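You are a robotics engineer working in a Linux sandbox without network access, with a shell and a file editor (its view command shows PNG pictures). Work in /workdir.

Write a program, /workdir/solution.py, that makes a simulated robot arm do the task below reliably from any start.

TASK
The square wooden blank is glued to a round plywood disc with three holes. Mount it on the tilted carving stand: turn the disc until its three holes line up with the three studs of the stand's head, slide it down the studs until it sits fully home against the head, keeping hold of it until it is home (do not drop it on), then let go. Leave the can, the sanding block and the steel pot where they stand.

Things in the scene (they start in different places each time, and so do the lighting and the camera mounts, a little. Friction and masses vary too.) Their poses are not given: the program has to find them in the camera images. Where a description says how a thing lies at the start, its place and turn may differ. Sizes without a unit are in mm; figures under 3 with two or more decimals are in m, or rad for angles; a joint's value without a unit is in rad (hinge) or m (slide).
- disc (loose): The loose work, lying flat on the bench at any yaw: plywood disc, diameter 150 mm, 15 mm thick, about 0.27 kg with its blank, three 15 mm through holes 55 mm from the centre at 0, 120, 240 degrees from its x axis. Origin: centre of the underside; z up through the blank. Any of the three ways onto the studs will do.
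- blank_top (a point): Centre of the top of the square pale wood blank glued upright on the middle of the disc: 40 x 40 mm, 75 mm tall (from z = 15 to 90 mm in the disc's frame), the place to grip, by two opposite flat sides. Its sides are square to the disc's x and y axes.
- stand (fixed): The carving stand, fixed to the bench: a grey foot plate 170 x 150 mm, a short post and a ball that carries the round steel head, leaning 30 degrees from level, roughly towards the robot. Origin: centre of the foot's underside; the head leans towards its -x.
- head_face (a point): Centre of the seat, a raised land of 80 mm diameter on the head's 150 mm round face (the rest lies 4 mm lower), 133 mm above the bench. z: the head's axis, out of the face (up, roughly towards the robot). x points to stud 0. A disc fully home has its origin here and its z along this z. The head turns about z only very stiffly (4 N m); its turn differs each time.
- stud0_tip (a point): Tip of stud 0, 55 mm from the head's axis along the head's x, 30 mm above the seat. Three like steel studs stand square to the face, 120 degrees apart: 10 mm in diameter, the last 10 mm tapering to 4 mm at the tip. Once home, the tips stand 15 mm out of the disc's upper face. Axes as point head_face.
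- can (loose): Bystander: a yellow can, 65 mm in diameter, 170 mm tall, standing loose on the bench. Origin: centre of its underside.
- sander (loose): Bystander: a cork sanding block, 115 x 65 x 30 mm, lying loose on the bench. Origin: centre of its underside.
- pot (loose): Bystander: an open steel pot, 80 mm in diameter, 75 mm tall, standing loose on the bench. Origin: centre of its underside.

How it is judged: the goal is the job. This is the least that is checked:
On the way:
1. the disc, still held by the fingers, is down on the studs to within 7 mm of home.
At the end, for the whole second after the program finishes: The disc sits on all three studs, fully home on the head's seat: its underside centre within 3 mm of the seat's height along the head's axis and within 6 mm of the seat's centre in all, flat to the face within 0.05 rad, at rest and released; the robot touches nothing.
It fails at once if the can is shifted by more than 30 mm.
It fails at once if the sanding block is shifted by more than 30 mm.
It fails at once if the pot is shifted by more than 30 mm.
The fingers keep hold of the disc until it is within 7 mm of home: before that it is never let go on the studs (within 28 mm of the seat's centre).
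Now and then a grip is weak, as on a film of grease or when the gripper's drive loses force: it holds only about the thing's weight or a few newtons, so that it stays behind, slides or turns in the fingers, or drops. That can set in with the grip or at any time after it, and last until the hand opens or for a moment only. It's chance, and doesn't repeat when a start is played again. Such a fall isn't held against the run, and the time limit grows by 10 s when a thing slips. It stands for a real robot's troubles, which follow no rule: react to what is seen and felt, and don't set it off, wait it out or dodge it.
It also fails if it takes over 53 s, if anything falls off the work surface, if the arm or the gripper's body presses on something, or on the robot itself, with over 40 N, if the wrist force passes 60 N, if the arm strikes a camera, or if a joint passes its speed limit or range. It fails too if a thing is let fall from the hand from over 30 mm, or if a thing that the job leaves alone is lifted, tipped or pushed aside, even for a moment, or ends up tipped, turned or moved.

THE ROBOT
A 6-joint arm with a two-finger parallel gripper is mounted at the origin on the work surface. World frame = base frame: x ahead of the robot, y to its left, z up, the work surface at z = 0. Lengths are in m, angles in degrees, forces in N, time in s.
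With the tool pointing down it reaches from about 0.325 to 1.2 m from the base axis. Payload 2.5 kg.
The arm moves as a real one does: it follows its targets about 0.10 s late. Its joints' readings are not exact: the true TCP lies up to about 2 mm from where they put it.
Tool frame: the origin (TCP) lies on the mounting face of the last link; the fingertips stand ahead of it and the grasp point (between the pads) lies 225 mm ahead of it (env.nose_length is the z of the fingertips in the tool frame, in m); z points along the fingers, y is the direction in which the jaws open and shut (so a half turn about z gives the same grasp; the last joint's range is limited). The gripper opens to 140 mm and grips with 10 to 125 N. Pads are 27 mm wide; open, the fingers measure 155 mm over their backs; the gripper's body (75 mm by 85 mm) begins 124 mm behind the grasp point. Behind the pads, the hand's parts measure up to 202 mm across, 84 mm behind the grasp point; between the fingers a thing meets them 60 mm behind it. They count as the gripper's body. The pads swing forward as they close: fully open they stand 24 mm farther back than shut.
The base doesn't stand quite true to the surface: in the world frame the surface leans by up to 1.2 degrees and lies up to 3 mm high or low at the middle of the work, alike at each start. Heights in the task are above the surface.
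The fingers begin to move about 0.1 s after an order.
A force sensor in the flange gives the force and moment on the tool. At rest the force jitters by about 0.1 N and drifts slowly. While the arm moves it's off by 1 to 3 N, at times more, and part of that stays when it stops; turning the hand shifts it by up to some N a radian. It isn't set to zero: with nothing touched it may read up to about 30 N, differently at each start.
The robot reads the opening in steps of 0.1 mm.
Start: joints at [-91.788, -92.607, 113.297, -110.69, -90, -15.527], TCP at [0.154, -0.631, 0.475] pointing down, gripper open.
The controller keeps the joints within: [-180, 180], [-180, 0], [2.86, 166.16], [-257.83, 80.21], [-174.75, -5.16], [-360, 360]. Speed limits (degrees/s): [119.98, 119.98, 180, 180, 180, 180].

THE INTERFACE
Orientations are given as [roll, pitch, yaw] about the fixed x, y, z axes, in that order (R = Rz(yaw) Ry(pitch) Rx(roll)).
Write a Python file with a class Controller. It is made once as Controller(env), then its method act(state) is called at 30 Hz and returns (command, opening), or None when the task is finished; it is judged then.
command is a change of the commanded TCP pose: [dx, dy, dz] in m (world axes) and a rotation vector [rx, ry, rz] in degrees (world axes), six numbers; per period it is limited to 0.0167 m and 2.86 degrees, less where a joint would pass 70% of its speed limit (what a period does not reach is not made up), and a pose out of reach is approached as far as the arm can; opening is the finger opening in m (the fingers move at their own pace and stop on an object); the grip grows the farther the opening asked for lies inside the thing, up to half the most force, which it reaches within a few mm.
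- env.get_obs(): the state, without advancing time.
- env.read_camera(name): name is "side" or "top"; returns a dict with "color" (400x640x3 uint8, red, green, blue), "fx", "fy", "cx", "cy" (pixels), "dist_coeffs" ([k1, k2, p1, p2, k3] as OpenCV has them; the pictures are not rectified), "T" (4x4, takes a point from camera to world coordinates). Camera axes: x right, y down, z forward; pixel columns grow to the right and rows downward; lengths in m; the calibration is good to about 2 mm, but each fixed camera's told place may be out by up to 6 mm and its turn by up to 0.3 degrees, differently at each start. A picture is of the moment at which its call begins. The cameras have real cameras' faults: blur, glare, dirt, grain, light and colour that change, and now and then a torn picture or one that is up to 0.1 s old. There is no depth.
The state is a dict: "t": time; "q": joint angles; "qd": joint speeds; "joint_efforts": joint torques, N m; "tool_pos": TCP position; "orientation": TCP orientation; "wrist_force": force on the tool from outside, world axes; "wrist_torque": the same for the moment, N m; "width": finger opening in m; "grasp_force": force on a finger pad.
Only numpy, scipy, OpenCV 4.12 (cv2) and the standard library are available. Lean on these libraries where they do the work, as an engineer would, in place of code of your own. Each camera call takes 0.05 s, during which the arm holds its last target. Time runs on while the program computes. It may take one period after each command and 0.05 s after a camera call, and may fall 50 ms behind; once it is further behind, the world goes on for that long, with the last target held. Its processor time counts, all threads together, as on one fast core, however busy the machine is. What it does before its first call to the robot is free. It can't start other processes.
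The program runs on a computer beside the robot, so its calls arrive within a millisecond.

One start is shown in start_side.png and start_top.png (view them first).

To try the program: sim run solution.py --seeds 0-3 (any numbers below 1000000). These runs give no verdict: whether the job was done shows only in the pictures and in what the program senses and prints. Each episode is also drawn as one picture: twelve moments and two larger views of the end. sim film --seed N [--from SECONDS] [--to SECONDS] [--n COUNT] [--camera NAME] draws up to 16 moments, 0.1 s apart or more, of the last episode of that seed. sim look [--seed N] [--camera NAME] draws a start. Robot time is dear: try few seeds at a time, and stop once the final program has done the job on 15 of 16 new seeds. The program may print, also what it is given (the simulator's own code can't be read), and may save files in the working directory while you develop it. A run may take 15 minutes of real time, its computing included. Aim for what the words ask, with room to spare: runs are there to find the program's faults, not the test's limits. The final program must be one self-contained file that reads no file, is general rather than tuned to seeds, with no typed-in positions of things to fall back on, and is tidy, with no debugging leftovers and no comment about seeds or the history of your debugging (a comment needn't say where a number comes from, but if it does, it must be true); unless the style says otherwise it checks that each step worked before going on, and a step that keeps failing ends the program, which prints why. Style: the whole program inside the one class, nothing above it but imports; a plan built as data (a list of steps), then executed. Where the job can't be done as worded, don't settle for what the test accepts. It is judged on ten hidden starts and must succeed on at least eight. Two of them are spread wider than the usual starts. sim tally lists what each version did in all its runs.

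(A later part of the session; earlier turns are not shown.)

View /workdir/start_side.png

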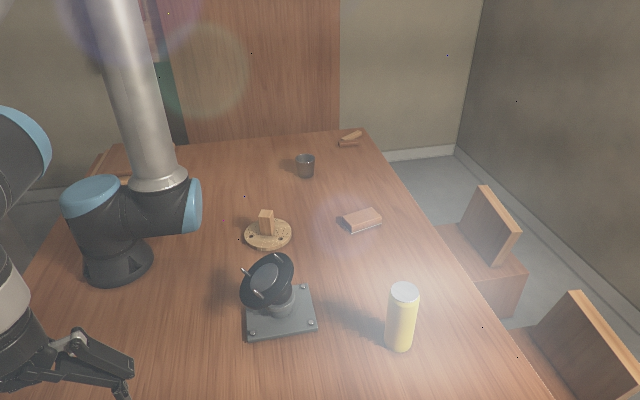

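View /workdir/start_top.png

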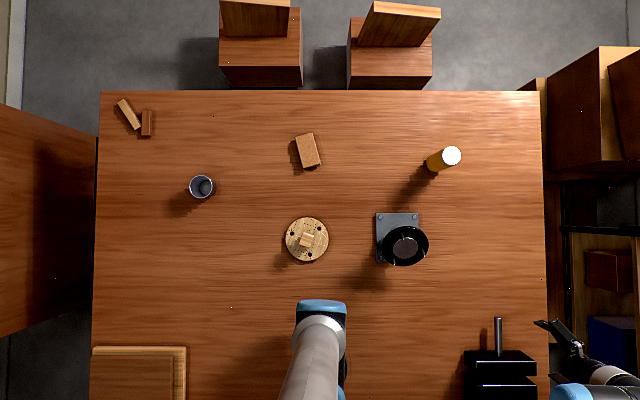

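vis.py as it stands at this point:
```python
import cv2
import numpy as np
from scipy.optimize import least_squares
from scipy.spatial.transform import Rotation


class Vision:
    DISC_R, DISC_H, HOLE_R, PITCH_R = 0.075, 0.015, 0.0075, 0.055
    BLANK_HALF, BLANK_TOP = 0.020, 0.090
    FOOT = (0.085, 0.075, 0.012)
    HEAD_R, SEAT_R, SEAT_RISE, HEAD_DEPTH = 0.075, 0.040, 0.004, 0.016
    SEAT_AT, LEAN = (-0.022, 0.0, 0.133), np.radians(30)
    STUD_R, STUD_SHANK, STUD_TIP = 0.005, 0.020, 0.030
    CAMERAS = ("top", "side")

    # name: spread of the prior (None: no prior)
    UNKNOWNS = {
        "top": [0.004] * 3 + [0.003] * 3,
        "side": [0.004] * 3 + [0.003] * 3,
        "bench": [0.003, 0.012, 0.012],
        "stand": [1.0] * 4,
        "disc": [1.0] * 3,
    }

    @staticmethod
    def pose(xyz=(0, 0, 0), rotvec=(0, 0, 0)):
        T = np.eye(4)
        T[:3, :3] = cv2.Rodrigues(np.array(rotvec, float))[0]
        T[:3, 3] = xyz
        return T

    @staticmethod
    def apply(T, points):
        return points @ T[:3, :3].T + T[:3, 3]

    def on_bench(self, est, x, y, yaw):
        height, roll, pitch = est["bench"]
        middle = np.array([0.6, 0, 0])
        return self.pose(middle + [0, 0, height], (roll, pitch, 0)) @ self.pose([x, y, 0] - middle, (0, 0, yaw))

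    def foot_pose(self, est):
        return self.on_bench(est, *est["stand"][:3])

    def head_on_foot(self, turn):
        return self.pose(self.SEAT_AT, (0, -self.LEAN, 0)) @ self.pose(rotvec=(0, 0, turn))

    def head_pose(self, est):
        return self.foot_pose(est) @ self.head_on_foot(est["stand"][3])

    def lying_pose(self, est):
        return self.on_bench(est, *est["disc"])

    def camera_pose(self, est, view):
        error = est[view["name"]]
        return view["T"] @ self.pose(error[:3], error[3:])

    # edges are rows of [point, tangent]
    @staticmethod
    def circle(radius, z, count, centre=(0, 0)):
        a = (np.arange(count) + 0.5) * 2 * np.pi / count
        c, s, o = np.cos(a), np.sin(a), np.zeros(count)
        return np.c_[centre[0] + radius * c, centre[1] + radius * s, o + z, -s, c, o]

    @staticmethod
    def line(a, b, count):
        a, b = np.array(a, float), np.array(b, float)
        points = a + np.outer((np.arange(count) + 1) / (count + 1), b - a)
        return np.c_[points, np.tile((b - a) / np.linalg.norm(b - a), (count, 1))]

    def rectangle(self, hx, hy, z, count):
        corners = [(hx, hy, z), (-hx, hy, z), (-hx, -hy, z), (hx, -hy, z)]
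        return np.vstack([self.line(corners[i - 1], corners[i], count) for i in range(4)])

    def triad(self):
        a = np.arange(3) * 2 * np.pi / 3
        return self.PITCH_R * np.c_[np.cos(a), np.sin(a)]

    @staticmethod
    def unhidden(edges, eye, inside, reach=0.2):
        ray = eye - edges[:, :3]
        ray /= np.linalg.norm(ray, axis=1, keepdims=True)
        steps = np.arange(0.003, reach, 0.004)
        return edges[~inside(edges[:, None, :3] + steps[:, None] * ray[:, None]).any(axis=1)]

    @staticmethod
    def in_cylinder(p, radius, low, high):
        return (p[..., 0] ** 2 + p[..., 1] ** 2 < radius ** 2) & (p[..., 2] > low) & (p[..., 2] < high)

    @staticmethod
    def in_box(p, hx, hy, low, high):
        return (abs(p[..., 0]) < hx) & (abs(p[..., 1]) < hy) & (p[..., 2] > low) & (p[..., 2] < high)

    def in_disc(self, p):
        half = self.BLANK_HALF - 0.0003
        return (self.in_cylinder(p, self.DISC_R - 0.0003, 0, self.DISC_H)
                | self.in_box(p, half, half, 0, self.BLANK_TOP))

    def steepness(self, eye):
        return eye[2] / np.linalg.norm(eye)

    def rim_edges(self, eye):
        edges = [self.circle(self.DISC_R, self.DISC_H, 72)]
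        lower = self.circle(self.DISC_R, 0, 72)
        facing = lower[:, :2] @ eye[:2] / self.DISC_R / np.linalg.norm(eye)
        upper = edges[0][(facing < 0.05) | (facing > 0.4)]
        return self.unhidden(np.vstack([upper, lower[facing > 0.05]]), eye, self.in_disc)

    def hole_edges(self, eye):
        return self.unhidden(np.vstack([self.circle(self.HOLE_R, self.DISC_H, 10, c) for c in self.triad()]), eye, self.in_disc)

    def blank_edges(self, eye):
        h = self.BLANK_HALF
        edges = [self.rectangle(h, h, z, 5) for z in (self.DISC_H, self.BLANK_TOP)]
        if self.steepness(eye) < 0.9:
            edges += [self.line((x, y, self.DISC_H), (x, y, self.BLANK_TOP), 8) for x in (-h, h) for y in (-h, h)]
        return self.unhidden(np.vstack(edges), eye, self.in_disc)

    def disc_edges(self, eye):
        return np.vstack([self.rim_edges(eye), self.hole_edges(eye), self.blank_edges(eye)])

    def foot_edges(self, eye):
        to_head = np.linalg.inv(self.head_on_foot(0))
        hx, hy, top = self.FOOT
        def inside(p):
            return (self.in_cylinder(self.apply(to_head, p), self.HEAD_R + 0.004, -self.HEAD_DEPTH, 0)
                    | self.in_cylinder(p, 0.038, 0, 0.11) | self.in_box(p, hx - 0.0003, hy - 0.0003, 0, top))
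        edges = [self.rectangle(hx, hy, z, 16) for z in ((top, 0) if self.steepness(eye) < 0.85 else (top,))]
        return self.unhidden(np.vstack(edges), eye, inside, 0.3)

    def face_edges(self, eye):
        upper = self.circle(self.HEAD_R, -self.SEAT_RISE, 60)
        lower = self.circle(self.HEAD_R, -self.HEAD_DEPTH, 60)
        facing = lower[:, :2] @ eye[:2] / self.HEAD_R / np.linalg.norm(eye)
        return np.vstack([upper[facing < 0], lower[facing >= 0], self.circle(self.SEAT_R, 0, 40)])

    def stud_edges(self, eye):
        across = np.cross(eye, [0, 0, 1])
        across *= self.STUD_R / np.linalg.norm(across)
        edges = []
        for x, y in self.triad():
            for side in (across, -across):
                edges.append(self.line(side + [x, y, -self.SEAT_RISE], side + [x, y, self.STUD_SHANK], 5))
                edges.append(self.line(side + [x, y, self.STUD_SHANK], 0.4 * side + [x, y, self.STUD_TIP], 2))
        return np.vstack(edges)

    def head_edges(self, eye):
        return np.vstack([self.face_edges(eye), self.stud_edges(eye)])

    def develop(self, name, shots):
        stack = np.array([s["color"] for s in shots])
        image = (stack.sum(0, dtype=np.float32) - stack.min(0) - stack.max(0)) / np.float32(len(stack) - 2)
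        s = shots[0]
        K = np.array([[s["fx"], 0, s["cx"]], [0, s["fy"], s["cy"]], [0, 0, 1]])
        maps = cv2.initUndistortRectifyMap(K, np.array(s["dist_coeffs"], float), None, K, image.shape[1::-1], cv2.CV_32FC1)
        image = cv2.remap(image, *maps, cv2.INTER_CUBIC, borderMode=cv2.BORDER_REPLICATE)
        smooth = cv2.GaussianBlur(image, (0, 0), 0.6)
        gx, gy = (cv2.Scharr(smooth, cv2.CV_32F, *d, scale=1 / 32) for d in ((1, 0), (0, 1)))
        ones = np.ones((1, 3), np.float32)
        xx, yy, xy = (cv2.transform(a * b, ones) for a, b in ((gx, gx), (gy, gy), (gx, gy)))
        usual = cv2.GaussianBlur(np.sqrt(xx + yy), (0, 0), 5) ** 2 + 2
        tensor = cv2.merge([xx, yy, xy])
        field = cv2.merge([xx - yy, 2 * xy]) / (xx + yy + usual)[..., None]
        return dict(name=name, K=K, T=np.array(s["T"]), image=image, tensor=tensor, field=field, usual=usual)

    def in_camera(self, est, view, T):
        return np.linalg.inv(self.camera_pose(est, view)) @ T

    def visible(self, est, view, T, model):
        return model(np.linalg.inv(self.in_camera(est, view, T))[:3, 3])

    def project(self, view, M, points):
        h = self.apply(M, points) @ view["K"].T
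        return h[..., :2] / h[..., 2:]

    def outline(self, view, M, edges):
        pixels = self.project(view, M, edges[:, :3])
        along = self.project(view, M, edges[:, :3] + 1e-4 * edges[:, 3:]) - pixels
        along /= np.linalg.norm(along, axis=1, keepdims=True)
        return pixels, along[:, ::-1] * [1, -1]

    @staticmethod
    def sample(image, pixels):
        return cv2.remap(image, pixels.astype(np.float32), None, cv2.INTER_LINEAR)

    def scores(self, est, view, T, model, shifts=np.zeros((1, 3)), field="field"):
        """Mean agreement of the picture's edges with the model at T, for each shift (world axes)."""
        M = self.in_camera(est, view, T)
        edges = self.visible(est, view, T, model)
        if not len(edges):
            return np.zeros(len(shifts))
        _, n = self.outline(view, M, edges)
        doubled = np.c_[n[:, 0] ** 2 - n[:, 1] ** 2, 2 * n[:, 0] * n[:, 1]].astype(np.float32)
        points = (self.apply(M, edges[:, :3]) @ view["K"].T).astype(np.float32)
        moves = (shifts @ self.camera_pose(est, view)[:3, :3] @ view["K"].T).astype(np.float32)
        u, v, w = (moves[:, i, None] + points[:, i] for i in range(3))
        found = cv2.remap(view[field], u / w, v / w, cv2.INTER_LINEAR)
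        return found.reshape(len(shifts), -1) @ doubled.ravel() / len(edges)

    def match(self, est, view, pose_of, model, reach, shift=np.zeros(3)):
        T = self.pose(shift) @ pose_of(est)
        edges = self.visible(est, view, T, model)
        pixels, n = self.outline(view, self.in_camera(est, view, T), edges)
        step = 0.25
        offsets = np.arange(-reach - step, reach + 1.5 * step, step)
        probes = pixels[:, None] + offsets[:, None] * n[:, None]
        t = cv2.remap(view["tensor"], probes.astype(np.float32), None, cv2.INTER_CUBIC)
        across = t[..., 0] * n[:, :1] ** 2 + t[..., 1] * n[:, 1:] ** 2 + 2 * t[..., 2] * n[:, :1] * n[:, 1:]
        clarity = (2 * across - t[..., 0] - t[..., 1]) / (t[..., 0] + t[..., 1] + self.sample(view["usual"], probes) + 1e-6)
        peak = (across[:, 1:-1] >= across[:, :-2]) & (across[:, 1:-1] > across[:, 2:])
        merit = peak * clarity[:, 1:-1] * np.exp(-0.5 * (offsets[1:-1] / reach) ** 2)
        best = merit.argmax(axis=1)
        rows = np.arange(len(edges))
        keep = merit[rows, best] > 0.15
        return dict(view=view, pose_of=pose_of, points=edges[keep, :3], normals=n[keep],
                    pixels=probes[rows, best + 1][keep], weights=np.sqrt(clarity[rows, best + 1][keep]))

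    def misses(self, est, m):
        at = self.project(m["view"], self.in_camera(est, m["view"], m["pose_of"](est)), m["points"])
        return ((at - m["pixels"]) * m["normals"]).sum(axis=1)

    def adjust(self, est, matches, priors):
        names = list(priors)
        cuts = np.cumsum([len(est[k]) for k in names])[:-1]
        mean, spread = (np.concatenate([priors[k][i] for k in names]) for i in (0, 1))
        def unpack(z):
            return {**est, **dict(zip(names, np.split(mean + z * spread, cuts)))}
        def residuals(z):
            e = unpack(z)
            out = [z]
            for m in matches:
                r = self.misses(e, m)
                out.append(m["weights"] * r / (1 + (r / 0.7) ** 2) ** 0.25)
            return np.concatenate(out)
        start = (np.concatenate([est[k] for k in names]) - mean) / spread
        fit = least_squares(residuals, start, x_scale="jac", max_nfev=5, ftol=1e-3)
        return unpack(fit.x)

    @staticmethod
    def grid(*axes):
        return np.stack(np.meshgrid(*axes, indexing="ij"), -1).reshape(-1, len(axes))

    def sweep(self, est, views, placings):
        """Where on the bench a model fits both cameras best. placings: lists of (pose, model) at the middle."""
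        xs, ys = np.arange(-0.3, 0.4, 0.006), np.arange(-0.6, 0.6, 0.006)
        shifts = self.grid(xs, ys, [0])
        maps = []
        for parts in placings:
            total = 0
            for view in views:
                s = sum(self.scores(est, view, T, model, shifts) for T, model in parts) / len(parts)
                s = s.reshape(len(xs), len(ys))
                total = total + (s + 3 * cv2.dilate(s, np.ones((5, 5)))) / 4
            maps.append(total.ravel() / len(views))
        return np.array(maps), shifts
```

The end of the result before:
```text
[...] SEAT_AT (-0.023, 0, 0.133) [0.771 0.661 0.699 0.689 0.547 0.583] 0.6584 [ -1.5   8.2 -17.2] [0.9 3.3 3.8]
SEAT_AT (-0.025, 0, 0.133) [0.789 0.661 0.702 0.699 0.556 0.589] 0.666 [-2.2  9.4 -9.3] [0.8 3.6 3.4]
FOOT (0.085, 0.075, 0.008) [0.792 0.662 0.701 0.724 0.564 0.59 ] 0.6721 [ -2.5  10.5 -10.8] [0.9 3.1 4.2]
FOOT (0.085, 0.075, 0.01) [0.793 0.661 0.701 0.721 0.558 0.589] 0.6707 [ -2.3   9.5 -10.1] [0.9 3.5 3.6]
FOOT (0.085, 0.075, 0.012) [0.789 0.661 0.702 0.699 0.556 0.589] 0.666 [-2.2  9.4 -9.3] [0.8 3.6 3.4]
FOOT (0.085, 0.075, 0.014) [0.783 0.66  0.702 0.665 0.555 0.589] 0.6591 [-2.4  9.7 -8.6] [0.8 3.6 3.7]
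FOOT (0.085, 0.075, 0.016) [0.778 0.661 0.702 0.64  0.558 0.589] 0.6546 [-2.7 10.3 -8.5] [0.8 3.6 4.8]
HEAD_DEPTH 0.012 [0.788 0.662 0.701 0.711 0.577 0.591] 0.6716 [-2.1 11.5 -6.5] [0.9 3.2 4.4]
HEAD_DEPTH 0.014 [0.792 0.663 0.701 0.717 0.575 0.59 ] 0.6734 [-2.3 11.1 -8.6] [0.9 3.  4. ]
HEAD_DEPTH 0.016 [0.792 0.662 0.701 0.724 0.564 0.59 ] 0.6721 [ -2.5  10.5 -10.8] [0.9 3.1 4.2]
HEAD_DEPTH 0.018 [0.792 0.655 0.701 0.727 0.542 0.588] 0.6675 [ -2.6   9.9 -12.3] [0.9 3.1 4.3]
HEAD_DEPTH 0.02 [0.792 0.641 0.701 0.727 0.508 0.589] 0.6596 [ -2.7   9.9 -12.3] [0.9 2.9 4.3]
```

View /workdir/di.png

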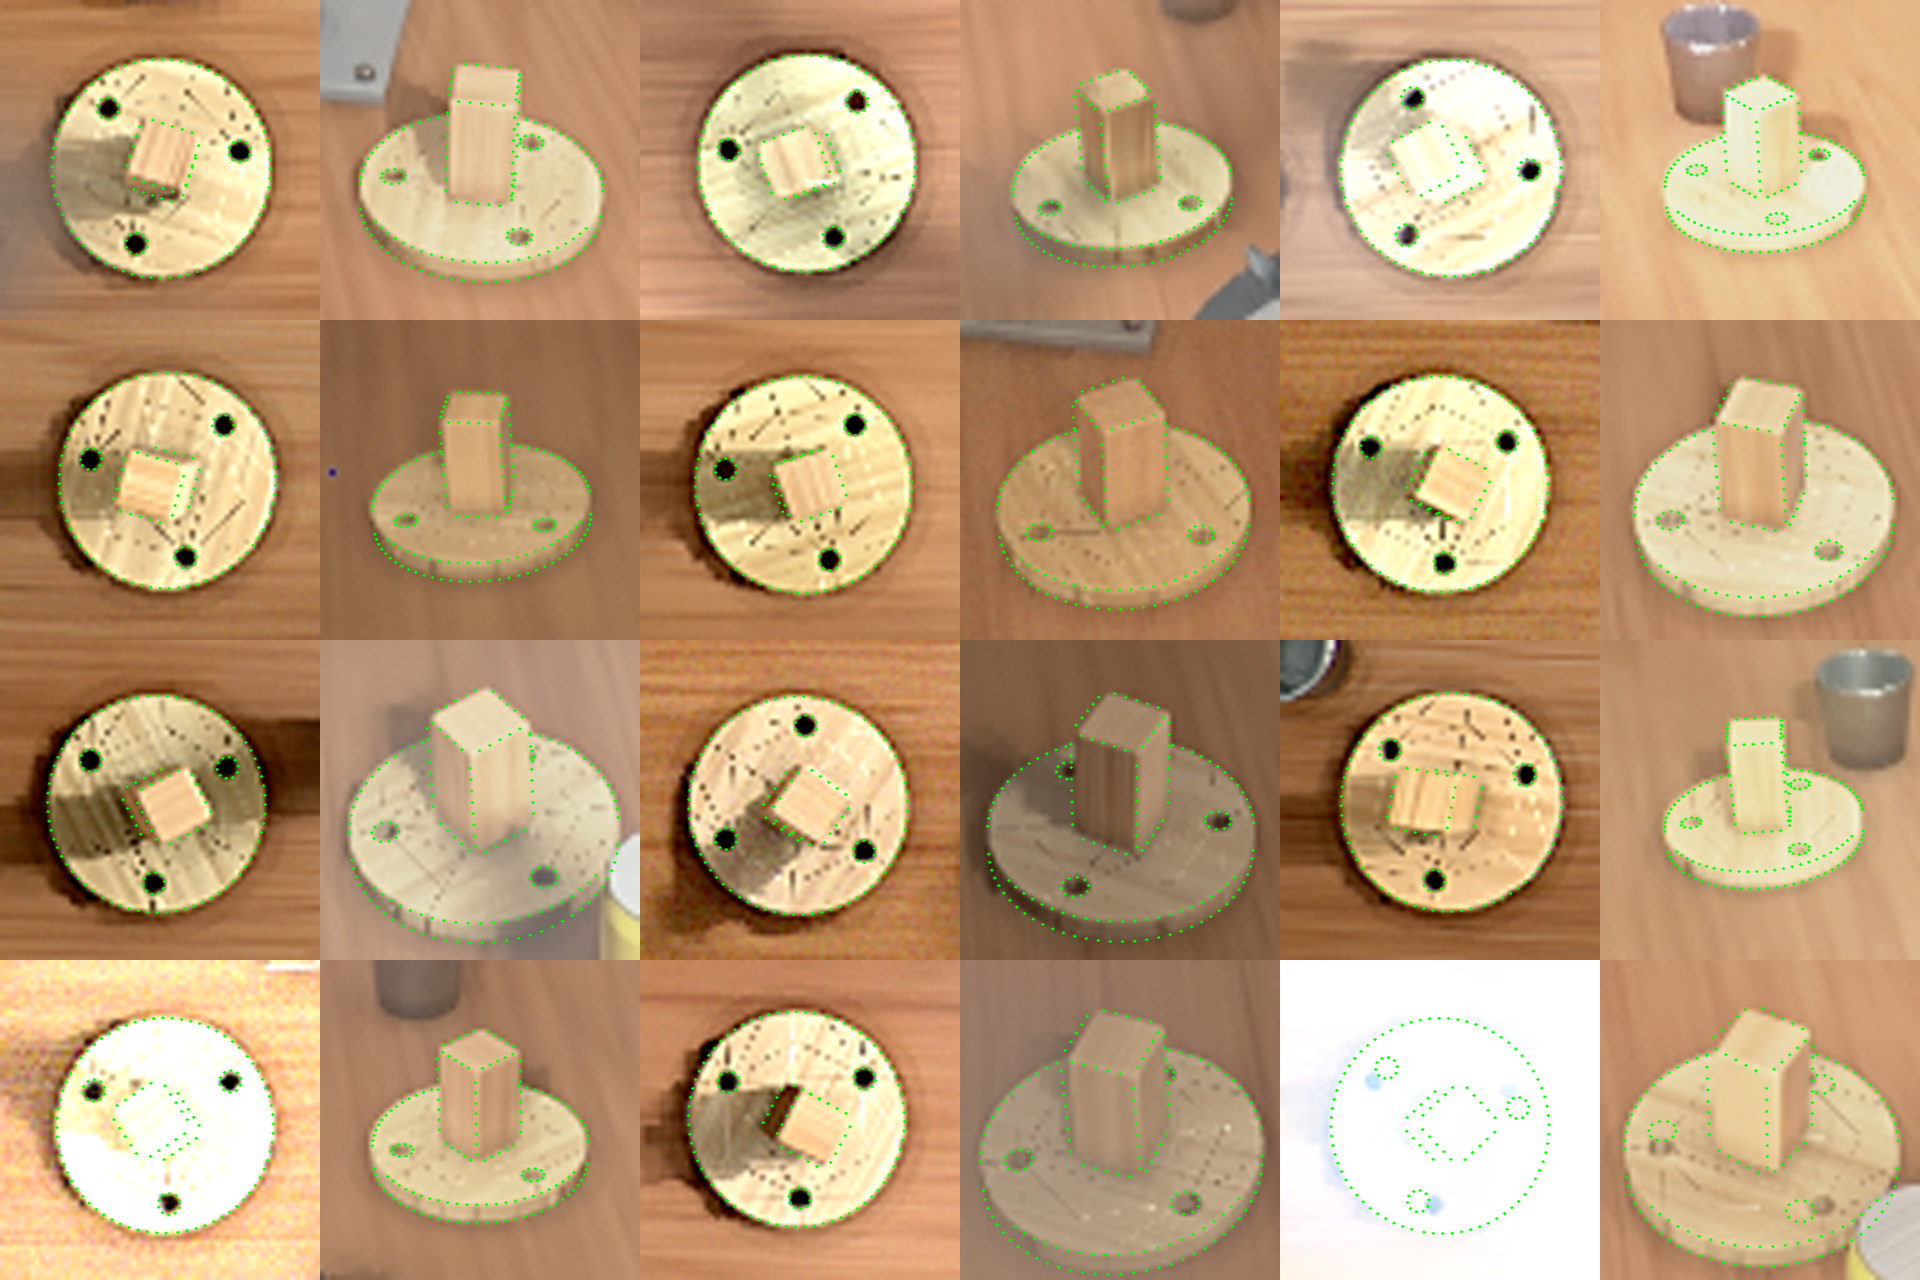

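```bash
cd /workdir; cat > solution.py <<'E'
from functools import partial

import cv2
import numpy as np
from scipy.optimize import least_squares


class Controller:
    """Mounts the disc on the three studs of the carving stand.

    Edge models of the stand and the disc are fitted to both cameras in one adjustment, together with
    the cameras' mounting errors and the bench's lean. The held disc is measured again just above the
    studs, where those errors cancel, and is then slid home under force control.

    Poses are 4x4 matrices; lengths are in m, angles in rad. The arm is steered by the "hand" frame:
    the frame of a perfectly gripped disc, with z towards the wrist and y along the jaws' travel.
    """

    class Trouble(Exception):
        """A step did not have its effect."""

    # The disc and its blank.
    DISC_R, DISC_H, HOLE_R, PITCH_R = 0.075, 0.015, 0.0075, 0.055
    BLANK_HALF, BLANK_TOP = 0.020, 0.090
    # The stand. The foot's thickness, the head's depth and the seat's x were measured in pictures.
    FOOT = (0.085, 0.075, 0.010)
    HEAD_R, HEAD_DEPTH, SEAT_R, SEAT_RISE = 0.075, 0.014, 0.040, 0.004
    SEAT_AT, LEAN = (-0.025, 0.0, 0.133), np.radians(30)
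    STUD_R, STUD_SHANK, STUD_TIP = 0.005, 0.020, 0.030

    # The robot.
    PERIOD = 1 / 30
    GRASP_POINT = 0.225
    GRIP_HEIGHT = 0.056             # of the grasp point over the disc's underside
    OPEN, SHUT, LET_GO = 0.085, 0.025, 0.064
    CAMERAS = ("top", "side")
    WORK_MIDDLE = np.array([0.6, 0.0, 0.0])

    # Heights of the disc's underside: over the bench, then along the head's axis.
    TEST_LIFT, TRAVEL = 0.020, 0.240
    APPROACH, HOVER, ENTRY = 0.120, 0.062, 0.038

    # Forces, N.
    BUMP, PRESS = 20.0, 10.0

    # Prior spreads of what the adjustment solves for.
    SPREADS = {
        "top": [0.004] * 3 + [0.003] * 3,                   # camera: shift, turn
        "side": [0.004] * 3 + [0.003] * 3,
        "bench": [0.003, 0.012, 0.012],                     # height, roll, pitch
        "stand": [0.1, 0.1, 0.3, 0.3],                      # x, y, yaw, the head's turn
        "lying": [0.1, 0.1, 0.3],                           # disc on the bench: x, y, yaw
        "held": [0.008, 0.0015, 0.008, 0.004, 0.03, 0.004],  # disc in the hand: shift, turn
    }

    def __init__(self, env):
        cv2.setNumThreads(1)
        self.env = env
        self.tool_to_hand = self.pose((0, 0, self.GRASP_POINT + self.GRIP_HEIGHT), (0, np.pi, 0))
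        self.est = {name: np.zeros(len(spread)) for name, spread in self.SPREADS.items()}
        self.stand_matches = []
        self.opening = self.OPEN
        self.quarter = np.eye(4)
        self.misses = 0

        start_over = dict(recover=[self.put_back, self.stand_back], resume=self.find_disc)
        self.plan = [
            dict(do=self.find_stand, tries=3),
            dict(do=self.find_disc, tries=3),
            dict(do=self.reach, tries=3, **start_over),
            dict(do=self.grip, tries=3, **start_over),
            dict(do=self.test_lift, tries=4, **start_over),
            dict(do=self.carry, tries=3, **start_over),
            dict(do=self.aim, tries=3, **start_over),
            dict(do=self.slide_home, tries=8, recover=[self.back_off], resume=self.aim),
            dict(do=self.let_go, tries=2),
            dict(do=self.stand_back, tries=2),
            dict(do=self.inspect, tries=2),
        ]
        self.run = self.execute()

    def act(self, state):
        self.state = state
        return next(self.run, None)

    def execute(self):
        """Works through the plan. A failed step runs its recovery, then the plan resumes where it says."""
        self.target = self.tool()
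        order = [step["do"] for step in self.plan]
        failures = [0] * len(order)
        index, recovery = 0, []
        while index < len(order):
            step = self.plan[index]
            action = recovery.pop(0) if recovery else None
            try:
                yield from (action or step["do"])() or ()
                index += action is None
            except self.Trouble as trouble:
                print(f"{self.env.get_obs()['t']:.1f} s, {(action or step['do']).__name__}: {trouble}")
                failures[index] += 1
                if failures[index] >= step["tries"]:
                    print("Giving up: this step keeps failing.")
                    return
                if action is None:
                    recovery = list(step.get("recover", []))
                    index = order.index(step.get("resume", step["do"]))
        print("The disc is home and released.")

    def require(self, condition, complaint):
        if not condition:
            raise self.Trouble(complaint)

    # ------------------------------------------------------------------ steps

    def find_stand(self):
        views = self.look()
        yaws = np.radians(np.arange(-60, 61, 12))
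        feet = [self.on_bench(self.est, *self.WORK_MIDDLE[:2], yaw) for yaw in yaws]
        choices = [[(T, self.foot_edges), (T @ self.head_on_foot(0), self.face_edges)] for T in feet]
        best, place = self.sweep(views, choices)
        self.est["stand"] = np.array([*place, yaws[best], 0])
        parts = [(self.foot_pose, self.foot_edges), (self.head_pose, self.face_edges)]
        self.fit(views, parts, "stand", [], search=True)

        turns = np.radians(np.arange(0, 120, 2))
        fits = [self.agreement(views, self.foot_pose(self.est) @ self.head_on_foot(turn), self.stud_edges)
                for turn in turns]
        self.est["stand"][3] = turns[np.argmax(fits)]
        parts[1] = (self.head_pose, self.head_edges)
        self.stand_matches = self.fit(views, parts, "stand", [])
        self.require(self.agreement(views, self.head_pose(self.est), self.face_edges) > 0.3, "no stand in sight")
        self.require(max(fits) > 0.1, "the studs cannot be made out")

    def find_disc(self):
        views = self.look()
        middle = self.on_bench(self.est, *self.WORK_MIDDLE[:2], 0)
        _, place = self.sweep(views, [[(middle, self.rim_edges)]], avoid=self.est["stand"][:2])
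        self.est["lying"] = np.array([*place, 0])
        self.fit(views, [(self.lying_pose, self.rim_edges)], "lying", self.stand_matches, search=True)
        self.est["lying"][2] += self.best_yaw(views, self.lying_pose(self.est))
        self.fit(views, [(self.lying_pose, self.disc_edges)], "lying", self.stand_matches)
        self.disc = self.lying_pose(self.est)
        self.require(self.agreement(views, self.disc, self.disc_edges) > 0.25, "no disc lying flat in sight")

    def reach(self):
        """Brings the open fingers round the blank, by the sides that put the jaws in the plane of the lean."""
        head, hand = self.head_pose(self.est), self.hand()
        slope = self.foot_pose(self.est)[:3, 1]
        relaxed = self.spin(self.bearing(self.disc) - self.bearing(hand)) @ hand

        def cost(quarter):
            skew = min(abs((head @ way @ quarter.T)[:3, 1] @ slope) for way in self.ways())
            return 10 * skew + self.angle(self.disc @ quarter.T, relaxed)

        self.quarter = min((self.spin(k * np.pi / 2) for k in range(4)), key=cost)
        self.est["held"] = np.zeros(6)
        self.grasp = self.disc @ self.quarter.T
        self.opening = self.OPEN
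        yield from self.move(self.raised(self.grasp, self.TRAVEL - 0.04), swing=True)
        yield from self.move(self.raised(self.grasp, 0.07))
        yield from self.move(self.grasp, speed=0.1)
        yield from self.settle()

    def grip(self):
        yield from self.set_fingers(self.SHUT)
        self.require(self.holding(), f"the fingers closed to {self.state['width'] * 1000:.0f} mm, not on the blank")

    def test_lift(self):
        yield from self.move(self.raised(self.grasp, self.TEST_LIFT), speed=0.08, carrying=True)
        yield from self.settle()
        self.measure_held()
        self.require(self.est["held"][2] > -self.TEST_LIFT / 2, "the disc stayed behind")

    def carry(self):
        head = self.head_pose(self.est)
        slope = self.foot_pose(self.est)[:3, 1]
        self.way = min(self.ways(), key=lambda way: abs((head @ way @ self.quarter.T)[:3, 1] @ slope))
        yield from self.move(self.raised(self.grasp, self.TRAVEL), carrying=True)
        yield from self.move(self.over_seat(self.APPROACH), swing=True, carrying=True)
        yield from self.move(self.over_seat(self.HOVER), speed=0.12, carrying=True)

    def aim(self):
        yield from self.settle()
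        self.measure_held()

    def slide_home(self):
        yield from self.move(self.over_seat(self.ENTRY), speed=0.06, carrying=True)
        yield from self.settle()
        yield from self.press(-0.005)
        self.measure_held()
        gap = self.from_seat()
        self.require(gap[2] < 0.004, f"the disc stopped {gap[2] * 1000:.0f} mm short of home")

    def back_off(self):
        self.misses += 1
        yield from self.move(self.raised(self.hand(), self.HOVER - self.from_seat()[2]), speed=0.06)

    def let_go(self):
        yield from self.set_fingers(self.LET_GO)
        self.require(self.state["width"] > self.LET_GO - 0.005, "the fingers did not open")

    def put_back(self):
        yield from self.set_fingers(self.OPEN)

    def stand_back(self):
        yield from self.move(self.raised(self.hand(), 0.1), speed=0.2)
        yield from self.settle()

    def inspect(self):
        views = self.look()

    # ------------------------------------------------------------------ motion

    def tool(self):
        roll, pitch, yaw = np.radians(self.state["orientation"])
        return (self.pose(self.state["tool_pos"], (0, 0, yaw))
                @ self.pose(rotvec=(0, pitch, 0)) @ self.pose(rotvec=(roll, 0, 0)))

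    def hand(self):
        return self.tool() @ self.tool_to_hand

    def force(self):
        return np.array(self.state["wrist_force"])

    def holding(self):
        return abs(self.state["width"] - 2 * self.BLANK_HALF) < 0.005

    def steer(self, hand):
        """The command that takes the arm's target to this hand pose."""
        tool = hand @ np.linalg.inv(self.tool_to_hand)
        command = np.r_[tool[:3, 3] - self.target[:3, 3], np.degrees(self.turn_between(self.target, tool))]
        self.target = tool
        return command, self.opening

    def wait(self, seconds):
        for _ in range(round(seconds / self.PERIOD)):
            yield np.zeros(6), self.opening

    def settle(self):
        yield from self.wait(0.2)
        for _ in range(20):
            if np.abs(self.state["qd"]).max() < 0.6:
                break
            yield from self.wait(self.PERIOD)

    def set_fingers(self, opening):
        self.opening = opening
        yield from self.wait(0.25)
        for _ in range(20):
            width = self.state["width"]
            yield from self.wait(0.1)
            if abs(self.state["width"] - width) < 0.0003:
                break

    def move(self, goal, speed=0.35, swing=False, carrying=False):
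        """Moves the hand smoothly to goal, in a line or (swing) round the base, and stops at a bump."""
        start = self.target @ self.tool_to_hand
        sweep = self.bearing(goal) - self.bearing(start) if swing else 0.0
        end = self.spin(-sweep) @ goal
        shift, turn = end[:3, 3] - start[:3, 3], self.turn_between(start, end)

        def along(s):
            T = self.pose(rotvec=s * turn) @ start
            T[:3, 3] = start[:3, 3] + s * shift
            return self.spin(s * sweep) @ T

        path = [along(s) for s in np.linspace(0, 1, 11)]
        tools = np.array([(T @ np.linalg.inv(self.tool_to_hand))[:3, 3] for T in path])
        length = 10 * np.linalg.norm(np.diff(tools, axis=0), axis=1).max()
        rotation = 10 * self.angle(path[0], path[1])
        cruise = max(length / speed, max(rotation, np.linalg.norm(turn), abs(sweep)) / 1.0, 0.1)
        ramp = np.hanning(round(min(cruise, 0.5) / self.PERIOD) + 5)[1:-1]
        rates = np.convolve(np.ones(int(np.ceil(cruise / self.PERIOD))), ramp)
        usual = self.force()
        for s in np.cumsum(rates) / rates.sum():
            yield self.steer(along(s))
            if np.linalg.norm(self.force() - usual) > self.BUMP:
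                yield from self.relieve()
                raise self.Trouble("the hand bumped into something")
            usual += 0.03 * (self.force() - usual)
            self.require(not carrying or self.holding(), "the disc left the fingers")

    def relieve(self):
        """Takes the arm's target back to where the arm is."""
        start, here = self.target @ self.tool_to_hand, self.hand()
        count = int(np.linalg.norm(here[:3, 3] - start[:3, 3]) / 0.012) + 1
        for s in np.arange(1, count + 1) / count:
            T = start.copy()
            T[:3, 3] += s * (here[:3, 3] - start[:3, 3])
            yield self.steer(T)
        yield from self.settle()

    def press(self, depth):
        """Feeds the disc down the head's axis, giving way sideways, until it is stopped or at depth."""
        axis = self.head_pose(self.est)[:3, 2]
        readings = []
        for _ in range(4):
            yield from self.wait(self.PERIOD)
            readings.append(self.force())
        zero = np.mean(readings, axis=0)
        hand = self.target @ self.tool_to_hand
        stalled = 0
        for _ in range(round(7 / self.PERIOD)):
            force = self.force() - zero
            push = force @ axis
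            side = force - push * axis
            size = np.linalg.norm(side)
            give = side / max(size, 1e-6) * min(0.001 * max(size - 2.0, 0), 0.010)
            feed = 0.015 * np.clip(1 - max(push - 2.0, 0) / (self.PRESS - 2.0), -0.5, 1)
            hand[:3, 3] += (give - feed * axis) * self.PERIOD
            yield self.steer(hand)
            stalled = stalled + 1 if push > 0.6 * self.PRESS else 0
            if stalled > 12 or self.from_seat()[2] < depth or not self.holding():
                break

    # ------------------------------------------------------------------ frames

    @staticmethod
    def pose(xyz=(0, 0, 0), rotvec=(0, 0, 0)):
        T = np.eye(4)
        T[:3, :3] = cv2.Rodrigues(np.array(rotvec, float))[0]
        T[:3, 3] = xyz
        return T

    @staticmethod
    def apply(T, points):
        return points @ T[:3, :3].T + T[:3, 3]

    @staticmethod
    def turn_between(a, b):
        return Rotation.from_matrix(b[:3, :3] @ a[:3, :3].T).as_rotvec()

    @staticmethod
    def bearing(T):
        return np.arctan2(T[1, 3], T[0, 3])

    @staticmethod
    def grid(*axes):
        return np.stack(np.meshgrid(*axes, indexing="ij"), -1).reshape(-1, len(axes))

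    def angle(self, a, b):
        return np.linalg.norm(self.turn_between(a, b))

    def spin(self, angle):
        return self.pose(rotvec=(0, 0, angle))

    def raised(self, T, height):
        return T @ self.pose((0, 0, height))

    def ways(self):
        return [self.spin(k * 2 * np.pi / 3) for k in range(3)]

    def on_bench(self, est, x, y, yaw):
        height, roll, pitch = est["bench"]
        bench = self.pose(self.WORK_MIDDLE + [0, 0, height], (roll, pitch, 0))
        return bench @ self.pose([x, y, 0] - self.WORK_MIDDLE, (0, 0, yaw))

    def foot_pose(self, est):
        return self.on_bench(est, *est["stand"][:3])

    def head_on_foot(self, turn):
        return self.pose(self.SEAT_AT, (0, -self.LEAN, 0)) @ self.spin(turn)

    def head_pose(self, est):
        return self.foot_pose(est) @ self.head_on_foot(est["stand"][3])

    def lying_pose(self, est):
        return self.on_bench(est, *est["lying"])

    def held_pose(self, hand, est):
        """The disc in the hand; it shifts and turns about the grasp point."""
        at_pads = self.raised(hand, self.GRIP_HEIGHT) @ self.pose(est["held"][:3], est["held"][3:])
        return self.raised(at_pads, -self.GRIP_HEIGHT) @ self.quarter

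    def hand_for(self, disc):
        """The hand pose that puts the held disc at this pose."""
        return disc @ np.linalg.inv(self.held_pose(np.eye(4), self.est))

    def over_seat(self, height):
        return self.hand_for(self.raised(self.head_pose(self.est) @ self.way, height))

    def from_seat(self):
        """The held disc's place in the head's frame."""
        return (np.linalg.inv(self.head_pose(self.est)) @ self.held_pose(self.hand(), self.est))[:3, 3]

    # ------------------------------------------------------------------ edge models
    # A model takes the camera's place in the thing's frame and gives the edges that can be seen from
    # there, as rows of [point, tangent].

    @staticmethod
    def circle(radius, z, count, centre=(0, 0)):
        a = (np.arange(count) + 0.5) * 2 * np.pi / count
        c, s, o = np.cos(a), np.sin(a), np.zeros(count)
        return np.c_[centre[0] + radius * c, centre[1] + radius * s, o + z, -s, c, o]

    @staticmethod
    def line(a, b, count):
        a, b = np.array(a, float), np.array(b, float)
        points = a + np.outer((np.arange(count) + 1) / (count + 1), b - a)
        return np.c_[points, np.tile((b - a) / np.linalg.norm(b - a), (count, 1))]

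    def rectangle(self, hx, hy, z, count):
        corners = [(hx, hy, z), (-hx, hy, z), (-hx, -hy, z), (hx, -hy, z)]
        return np.vstack([self.line(corners[i - 1], corners[i], count) for i in range(4)])

    def triad(self):
        return [self.PITCH_R * way[:2, 0] for way in self.ways()]

    @staticmethod
    def in_cylinder(p, radius, low, high):
        return (p[..., 0] ** 2 + p[..., 1] ** 2 < radius ** 2) & (p[..., 2] > low) & (p[..., 2] < high)

    @staticmethod
    def in_box(p, hx, hy, low, high):
        return (abs(p[..., 0]) < hx) & (abs(p[..., 1]) < hy) & (p[..., 2] > low) & (p[..., 2] < high)

    def in_disc(self, p):
        half = self.BLANK_HALF - 0.0003
        return (self.in_cylinder(p, self.DISC_R - 0.0003, 0, self.DISC_H)
                | self.in_box(p, half, half, 0, self.BLANK_TOP))

    def in_gripper(self, p):
        return (self.in_box(p, 0.016, 0.045, 0.033, 0.11) | self.in_box(p, 0.022, 0.075, 0.10, 0.19)
                | self.in_cylinder(p, 0.052, 0.18, 0.45))

    @staticmethod
    def unhidden(edges, eye, inside, reach=0.1, step=0.004):
        """The edges whose line of sight does not pass through a solid."""
        ray = eye - edges[:, :3]
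        ray /= np.linalg.norm(ray, axis=1, keepdims=True)
        steps = np.arange(0.003, reach, step)
        return edges[~inside(edges[:, None, :3] + steps[:, None] * ray[:, None]).any(axis=1)]

    @staticmethod
    def facing(rim, eye):
        """How squarely a cylinder's wall faces the eye at each point of its rim (a cosine)."""
        return rim[:, :2] @ eye[:2] / np.linalg.norm(rim[0, :2]) / np.linalg.norm(eye)

    @staticmethod
    def overhead(eye):
        return eye[2] > 0.87 * np.linalg.norm(eye)

    def rim_edges(self, eye):
        upper, lower = (self.circle(self.DISC_R, z, 72) for z in (self.DISC_H, 0))
        facing = self.facing(lower, eye)
        edges = np.vstack([upper[(facing < 0.05) | (facing > 0.4)], lower[facing > 0.05]])
        return self.unhidden(edges, eye, self.in_disc, 0.2)

    def hole_edges(self, eye):
        edges = np.vstack([self.circle(self.HOLE_R, self.DISC_H, 10, centre) for centre in self.triad()])
        return self.unhidden(edges, eye, self.in_disc)

    def blank_edges(self, eye):
        h, low, high = self.BLANK_HALF, self.DISC_H, self.BLANK_TOP
        edges = [self.rectangle(h, h, z, 5) for z in (low, high)]
        if not self.overhead(eye):
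            edges += [self.line((x, y, low), (x, y, high), 8) for x in (-h, h) for y in (-h, h)]
        return self.unhidden(np.vstack(edges), eye, self.in_disc)

    def disc_edges(self, eye):
        return np.vstack([self.rim_edges(eye), self.hole_edges(eye), self.blank_edges(eye)])

    def held_edges(self, eye):
        edges = np.vstack([self.rim_edges(eye), self.hole_edges(eye)])
        return self.unhidden(edges, eye, lambda p: self.in_gripper(self.apply(self.quarter, p)), 0.45, 0.01)

    def foot_edges(self, eye):
        hx, hy, top = self.FOOT
        to_head = np.linalg.inv(self.head_on_foot(0))

        def inside(p):
            return (self.in_cylinder(self.apply(to_head, p), self.HEAD_R + 0.004, -self.HEAD_DEPTH, 0)
                    | self.in_cylinder(p, 0.038, 0, 0.11) | self.in_box(p, hx - 0.0003, hy - 0.0003, 0, top))

        edges = [self.rectangle(hx, hy, z, 16) for z in ((top,) if self.overhead(eye) else (top, 0))]
        return self.unhidden(np.vstack(edges), eye, inside, 0.3)

    def face_edges(self, eye):
        upper, lower = (self.circle(self.HEAD_R, -z, 60) for z in (self.SEAT_RISE, self.HEAD_DEPTH))
        facing = self.facing(lower, eye)
        return np.vstack([upper[facing < 0], lower[facing >= 0], self.circle(self.SEAT_R, 0, 40)])

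    def stud_edges(self, eye):
        across = np.cross(eye, [0, 0, 1])
        across *= self.STUD_R / np.linalg.norm(across)
        edges = []
        for x, y in self.triad():
            for side in (across, -across):
                shoulder = side + [x, y, self.STUD_SHANK]
                edges.append(self.line(side + [x, y, -self.SEAT_RISE], shoulder, 5))
                edges.append(self.line(shoulder, 0.4 * side + [x, y, self.STUD_TIP], 2))
        return np.vstack(edges)

    def head_edges(self, eye):
        return np.vstack([self.face_edges(eye), self.stud_edges(eye)])

    # ------------------------------------------------------------------ vision

    def look(self, shots=4):
        views = [self.develop(name, [self.env.read_camera(name) for _ in range(shots)]) for name in self.CAMERAS]
        self.state = self.env.get_obs()
        return views

    @staticmethod
    def develop(name, shots):
        """Merges pictures by a trimmed mean, rectifies the result and takes its colour edges."""
        stack = np.array([shot["color"] for shot in shots])
        image = (stack.sum(0, dtype=np.float32) - stack.min(0) - stack.max(0)) / np.float32(len(stack) - 2)
        shot = shots[0]
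        K = np.array([[shot["fx"], 0, shot["cx"]], [0, shot["fy"], shot["cy"]], [0, 0, 1]])
        maps = cv2.initUndistortRectifyMap(K, np.array(shot["dist_coeffs"], float), None, K,
                                           image.shape[1::-1], cv2.CV_32FC1)
        image = cv2.remap(image, *maps, cv2.INTER_CUBIC, borderMode=cv2.BORDER_REPLICATE)
        smooth = cv2.GaussianBlur(image, (0, 0), 0.6)
        gx, gy = (cv2.Scharr(smooth, cv2.CV_32F, *order, scale=1 / 32) for order in ((1, 0), (0, 1)))
        xx, yy, xy = (cv2.transform(a * b, np.ones((1, 3), np.float32)) for a, b in ((gx, gx), (gy, gy), (gx, gy)))
        clutter = cv2.GaussianBlur(np.sqrt(xx + yy), (0, 0), 5) ** 2 + 2
        # The field holds each edge's direction as a doubled angle, scaled by how well it stands out.
        field = cv2.merge([xx - yy, 2 * xy]) / (xx + yy + clutter)[..., None]
        return dict(name=name, K=K, T=np.array(shot["T"]), image=image, tensor=cv2.merge([xx, yy, xy]),
                    clutter=clutter, field=field)

    def camera_pose(self, est, view):
        error = est[view["name"]]
        return view["T"] @ self.pose(error[:3], error[3:])

    def to_pixels(self, est, view, T, points):
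        """Homogeneous pixel coordinates of points given in the frame T."""
        return self.apply(np.linalg.inv(self.camera_pose(est, view)) @ T, points) @ view["K"].T

    def project(self, est, view, T, points):
        h = self.to_pixels(est, view, T, points)
        return h[:, :2] / h[:, 2:]

    def outline(self, view, T, model):
        """A model's visible points, their pixels and the edges' normals in the picture."""
        edges = model((np.linalg.inv(T) @ self.camera_pose(self.est, view))[:3, 3])
        pixels = self.project(self.est, view, T, edges[:, :3])
        along = self.project(self.est, view, T, edges[:, :3] + 1e-4 * edges[:, 3:]) - pixels
        along /= np.linalg.norm(along, axis=1, keepdims=True)
        return edges[:, :3], pixels, along[:, ::-1] * [1, -1]

    def scores(self, view, T, model, shifts, stride=1):
        """How well the picture's edges agree with the model at T (-1 to 1), for each shift in world axes."""
        points, _, n = (a[::stride] for a in self.outline(view, T, model))
        if len(points) < 5:
            return np.zeros(len(shifts))
        doubled = np.c_[n[:, 0] ** 2 - n[:, 1] ** 2, 2 * n[:, 0] * n[:, 1]].astype(np.float32)
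        at = self.to_pixels(self.est, view, T, points).astype(np.float32)
        moves = (shifts @ self.camera_pose(self.est, view)[:3, :3] @ view["K"].T).astype(np.float32)
        u, v, w = (moves[:, i, None] + at[:, i] for i in range(3))
        found = cv2.remap(view["field"], u / w, v / w, cv2.INTER_LINEAR)
        return found.reshape(len(shifts), -1) @ doubled.ravel() / len(points)

    def agreement(self, views, T, model):
        return np.mean([self.scores(view, T, model, np.zeros((1, 3)))[0] for view in views])

    def sweep(self, views, choices, avoid=None):
        """Slides each choice of (pose, model) parts over the bench; gives the best one and its place."""
        xs, ys = np.arange(-0.3, 0.4, 0.006), np.arange(-0.6, 0.6, 0.006)
        shifts = self.grid(xs, ys, [0])
        places = (shifts + self.WORK_MIDDLE)[:, :2]
        totals = np.zeros((len(choices), len(shifts)))
        for total, parts in zip(totals, choices):
            for view in views:
                score = sum(self.scores(view, T, model, shifts, len(parts)) for T, model in parts)
                # The cameras may disagree by a few cells.
                nearby = cv2.dilate(score.reshape(len(xs), len(ys)), np.ones((5, 5))).ravel()
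                total += score + 3 * nearby
        if avoid is not None:
            totals[:, np.linalg.norm(places - avoid, axis=1) < 0.12] = 0
        choice, cell = np.unravel_index(totals.argmax(), totals.shape)
        return choice, places[cell]

    def best_yaw(self, views, T):
        """The turn about T's z at which both the holes and the blank fit."""
        yaws = np.radians(np.arange(0, 360, 3))
        holes = [self.agreement(views, T @ self.spin(yaw), self.hole_edges) for yaw in yaws[:len(yaws) // 3]]
        blank = [self.agreement(views, T @ self.spin(yaw), self.blank_edges) for yaw in yaws[:len(yaws) // 4]]
        return yaws[np.argmax(np.tile(holes, 3) + np.tile(blank, 4))]

    def match(self, view, pose_of, model, reach, search):
        """Pairs each model point with the clearest edge within reach (pixels) along its normal."""
        T = pose_of(self.est)
        if search:
            shifts = self.grid(*[np.arange(-0.02, 0.021, 0.002)] * 2, [0])
            T = self.pose(shifts[self.scores(view, T, model, shifts).argmax()]) @ T
        points, pixels, n = self.outline(view, T, model)
        if not len(points):
            return None
        offsets = np.arange(-reach - 0.2, reach + 0.3, 0.2)
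        probes = (pixels[:, None] + offsets[:, None] * n[:, None]).astype(np.float32)
        xx, yy, xy = cv2.split(cv2.remap(view["tensor"], probes, None, cv2.INTER_CUBIC))
        clutter = cv2.remap(view["clutter"], probes, None, cv2.INTER_LINEAR, borderMode=cv2.BORDER_REPLICATE)
        across = xx * n[:, :1] ** 2 + yy * n[:, 1:] ** 2 + 2 * xy * n[:, :1] * n[:, 1:]
        clarity = ((2 * across - xx - yy) / (abs(xx + yy) + clutter))[:, 1:-1]
        peak = (across[:, 1:-1] >= across[:, :-2]) & (across[:, 1:-1] > across[:, 2:])
        merit = peak * clarity * np.exp(-0.5 * (offsets[1:-1] / reach) ** 2)
        rows = np.flatnonzero(merit.max(axis=1) > 0.15)
        best = merit[rows].argmax(axis=1)
        return dict(view=view, pose_of=pose_of, points=points[rows], normals=n[rows],
                    pixels=probes[rows, best + 1], weights=np.sqrt(clarity[rows, best]))

    def adjust(self, matches, priors):
        """Robust least squares of all matched edges over the unknowns named in priors (name: mean)."""
        names = list(priors)
        cuts = np.cumsum([len(priors[name]) for name in names])[:-1]
        mean, spread, start = (np.concatenate([table[name] for name in names])
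                               for table in (priors, self.SPREADS, self.est))

        def unpack(z):
            return {**self.est, **dict(zip(names, np.split(mean + z * spread, cuts)))}

        def residuals(z):
            est, rows = unpack(z), [z]
            for m in matches:
                miss = self.project(est, m["view"], m["pose_of"](est), m["points"]) - m["pixels"]
                miss = (miss * m["normals"]).sum(axis=1)
                rows.append(m["weights"] * miss / (1 + (miss / 0.7) ** 2) ** 0.25)
            return np.concatenate(rows)

        # The solver works on the step from the present estimate, so that its first trust region is the same each time.
        z0 = (start - mean) / spread
        step = least_squares(lambda dz: residuals(z0 + dz), np.zeros(len(z0)), method="trf", max_nfev=4, ftol=1e-3).x
        self.est = unpack(z0 + step)

    def fit(self, views, parts, unknown, earlier, search=False, expected=None):
        """Refines one unknown, along with the stand, the bench and the cameras; gives the matched edges."""
        priors = {name: np.zeros(len(self.SPREADS[name])) for name in (*self.CAMERAS, "bench")}
        priors["stand"] = self.est["stand"].copy()
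        priors[unknown] = self.est[unknown].copy() if expected is None else expected
        for turn, reach in enumerate((2.4, 1.8, 1.4) if search else (1.6, 1.2)):
            matches = [self.match(view, pose_of, model, reach, search and turn == 0)
                       for view in views for pose_of, model in parts]
            matches = [m for m in matches if m]
            self.adjust(earlier + matches, priors)
        return matches

    def measure_held(self):
        """Finds how the disc sits in the fingers, where it may have slid or turned about the jaws' axis."""
        self.require(self.holding(), "the disc left the fingers")
        views = self.look()
        hand = self.hand()
        pose_of = partial(self.held_pose, hand)
        slides = self.grid(np.arange(-0.02, 0.021, 0.0025), np.arange(-0.009, 0.01, 0.003),
                           np.arange(-0.045, 0.021, 0.0025))
        found = []
        for tilt in np.radians(np.arange(-32, 33, 4)):
            T = pose_of(dict(held=np.array([0, 0, 0, 0, tilt, 0])))
            score = np.mean([self.scores(view, T, self.held_edges, slides @ hand[:3, :3].T) for view in views], axis=0)
            found.append((score.max() - 0.1 * abs(tilt), *slides[score.argmax()], 0, tilt, 0))
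        self.est["held"] = np.array(max(found)[1:])
        self.fit(views, [(pose_of, self.held_edges)], "held", self.stand_matches,
                 expected=self.est["held"] * [1, 0, 1, 0, 1, 0])
        self.require(self.agreement(views, pose_of(self.est), self.held_edges) > 0.25, "the held disc cannot be made out")
E
sed -i 's/^from scipy.optimize import least_squares/&\nfrom scipy.spatial.transform import Rotation/' solution.py
cat > devtail.py <<'E'

import pickle,time,os
Base=Controller
class Controller(Base):
    def __init__(s,env):
        np.set_printoptions(suppress=True,linewidth=200,precision=2)
        s.log=[];s.looks=[];s.cur='';s.tiles=[]
        for nm in STEPS:
            if hasattr(s,nm): setattr(s,nm,s.wrap(nm,getattr(s,nm)))
        super().__init__(env)
    def wrap(s,nm,f):
        def g(*a,**k):
            s.cur=nm; t0=s.env.get_obs()['t']
            try: yield from f(*a,**k) or ()
            finally:
                st=s.env.get_obs()
                x=''
                if hasattr(s,'way'): x='seat %s'%(s.from_seat()*1e3).round(1)
                if VERBOSE: print(' %-11s %.1f-%.1f w%.1f gf%.0f'%(nm,t0,st['t'],st['width']*1e3,st['grasp_force']),x)
        g.__name__=nm
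        return g
    def look(s,*a,**k):
        s.views=super().look(*a,**k); s.state=s.env.get_obs()
        s.looks.append(dict(step=s.cur,views=[{k:(v[k].astype(np.float16) if k=='image' else v[k]) for k in ('name','K','T','image')} for v in s.views],state=s.state,est={k:v.copy() for k,v in s.est.items()},quarter=s.quarter,drawn=[]))
        return s.views
    def fit(s,views,parts,unknown,*a,**k):
        r=super().fit(views,parts,unknown,*a,**k)
        if not k.get('search'):
            sc=[round(float(s.scores(v,pf(s.est),m,np.zeros((1,3)))[0]),2) for v in views for pf,m in parts]
            u=s.est[unknown]; nl=3 if len(u)==6 else 2
            if VERBOSE: print('     fit',unknown,(u[:nl]*1e3).round(1),np.degrees(u[nl:]).round(1),sc)
            s.looks[-1]['drawn']=[np.vstack([s.outline(v,pf(s.est),m)[1] for pf,m in parts]) for v in views]
        return r
    def act(s,st):
        r=super().act(st)
        s.log.append((s.cur,st,s.target.copy()))
        if r is None:
            tag='%d_%d'%tuple((s.looks[0]['views'][0]['T'][:2,3]*1e5))
            pickle.dump(dict(log=s.log,looks=s.looks,est=s.est),open('/workdir/data/run_%s.pkl'%tag,'wb')); print('tag',tag)
        return r
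STEPS='find_stand find_disc reach grip test_lift carry aim slide_home back_off let_go put_back stand_back inspect withdraw regrip'.split()
VERBOSE=True
E
cat > tiles.py <<'E'
import pickle,sys,glob,os,numpy as np,cv2
fs=[f'data/run_{t}.pkl' for t in sys.argv[1:]] if len(sys.argv)>1 and '_' in sys.argv[1] else sorted(glob.glob('data/run_*.pkl'),key=os.path.getmtime)[-int(sys.argv[1]):]
rows=[];S=240
for f in fs:
    d=pickle.load(open(f,'rb')); t=[]
    for L in d['looks'][2:]:
        if not L['drawn']: continue
        for v,px in zip(L['views'],L['drawn']):
            r=40;k=S/(2*r);c=((px.max(0)+px.min(0))/2).round()
            im=cv2.getRectSubPix(v['image'].clip(0,255).astype(np.uint8),(2*r,2*r),(c[0]-.5,c[1]-.5))
            im=cv2.resize((255*(im[...,::-1]/255)**.8).astype(np.uint8),(S,S),interpolation=cv2.INTER_CUBIC)
            for p in px: cv2.circle(im,tuple((((p-c+r+.5)*k-.5)*16).astype(int)),11,(0,255,0),-1,cv2.LINE_AA,4)
            cv2.putText(im,L['step']+' %.0f '%L['state']['t']+f[9:-4],(2,12),0,.4,(255,255,0)); t.append(im)
    t+=[np.zeros((S,S,3),np.uint8)]*(-len(t)%8)
    rows+=[np.hstack(t[i:i+8]) for i in range(0,len(t),8)]
cv2.imwrite('tiles.png',np.vstack(rows))
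E
cat solution.py devtail.py > dev.py; time sim run dev.py --seeds 0-1; python3 tiles.py 2; ls pics
```

```text
seed 0: ran (26.1 s, 1.4 s of it while the program computed)
  peaks (forces smoothed over 0.04 s; joint_speed as a share of its limit): {'wrist_N': 50.76, 'joint_speed': 0.26}
  printed:
         fit stand [580.5 182.4] [-19.2  52.1] [0.84, 0.67, 0.73, 0.51]
     find_stand  0.0-1.0 w140.0 gf0 
         fit lying [677.8 -26.4] [161.8] [0.74, 0.66]
     find_disc   1.0-1.7 w140.0 gf0 
     reach       1.7-7.2 w85.0 gf0 
     grip        7.2-7.7 w39.1 gf63 
         fit held [-0.4  0.1 -0.2] [0.  0.3 0. ] [0.41, 0.69]
     test_lift   7.7-9.0 w39.1 gf62 
     carry       9.0-13.2 w39.1 gf62 seat [-0.5  0.3 62.1]
         fit held [-0.7  0.1 -0.1] [ 0.  -0.1 -0. ] [0.69, 0.51]
     aim         13.2-13.9 w39.1 gf62 seat [-0.4 -0.3 62.6]
         fit held [-1.  -0.  -0.5] [ 0.  -0.1 -0. ] [0.66, 0.45]
     slide_home  13.9-22.7 w39.1 gf63 seat [-2.5  1.4  0.9]
     let_go      22.7-23.1 w64.0 gf0 seat [-3.7  1.8  0.3]
     stand_back  23.1-24.4 w64.0 gf0 seat [ -3.8   1.7 100.3]
     inspect     24.4-24.8 w64.0 gf0 seat [ -3.8   1.8 100.3]
    The disc is home and released.
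    tag 53092_-1702
seed 1: ran (26.32 s, 1.28 s of it while the program computed)
  peaks (forces smoothed over 0.04 s; joint_speed as a share of its limit): {'wrist_N': 34.82, 'joint_speed': 0.42}
  printed:
         fit stand [ 608.  -184.3] [18.  63.2] [0.8, 0.7, 0.69, 0.6]
     find_stand  0.0-1.0 w140.0 gf0 
         fit lying [541.1 153.9] [199.2] [0.79, 0.59]
     find_disc   1.0-1.6 w140.0 gf0 
     reach       1.6-7.5 w85.0 gf0 
     grip        7.5-8.0 w39.1 gf61 
         fit held [ 0.   0.1 -0.1] [ 0.  -0.6 -0. ] [0.82, 0.71]
     test_lift   8.0-9.3 w39.1 gf61 
     carry       9.3-13.4 w39.1 gf62 seat [ 0.2  0.4 62.1]
         fit held [-1.5  0.1  0.2] [ 0.  -0.6  0. ] [0.73, 0.76]
     aim         13.4-14.1 w39.1 gf62 seat [-1.3 -0.4 61.8]
         fit held [-1.5  0.1  0.1] [ 0.  -0.9  0. ] [0.68, 0.81]
     slide_home  14.1-22.9 w39.1 gf62 seat [1.6 2.  1.7]
     let_go      22.9-23.3 w64.0 gf0 seat [2.2 2.7 1.2]
     stand_back  23.3-24.6 w64.0 gf0 seat [  3.1   3.3 101.2]
     inspect     24.6-25.0 w64.0 gf0 seat [  3.1   3.4 101.2]
    The disc is home and released.
    tag 51249_-698
seed 0 drawn, picture: /workdir/pics/film_14_0.png
seed 1 drawn, picture: /workdir/pics/film_14_1.png
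2 run
film_14_0.png
film_14_1.png

real	0m28.806s
user	0m0.028s
sys	0m0.004s
```

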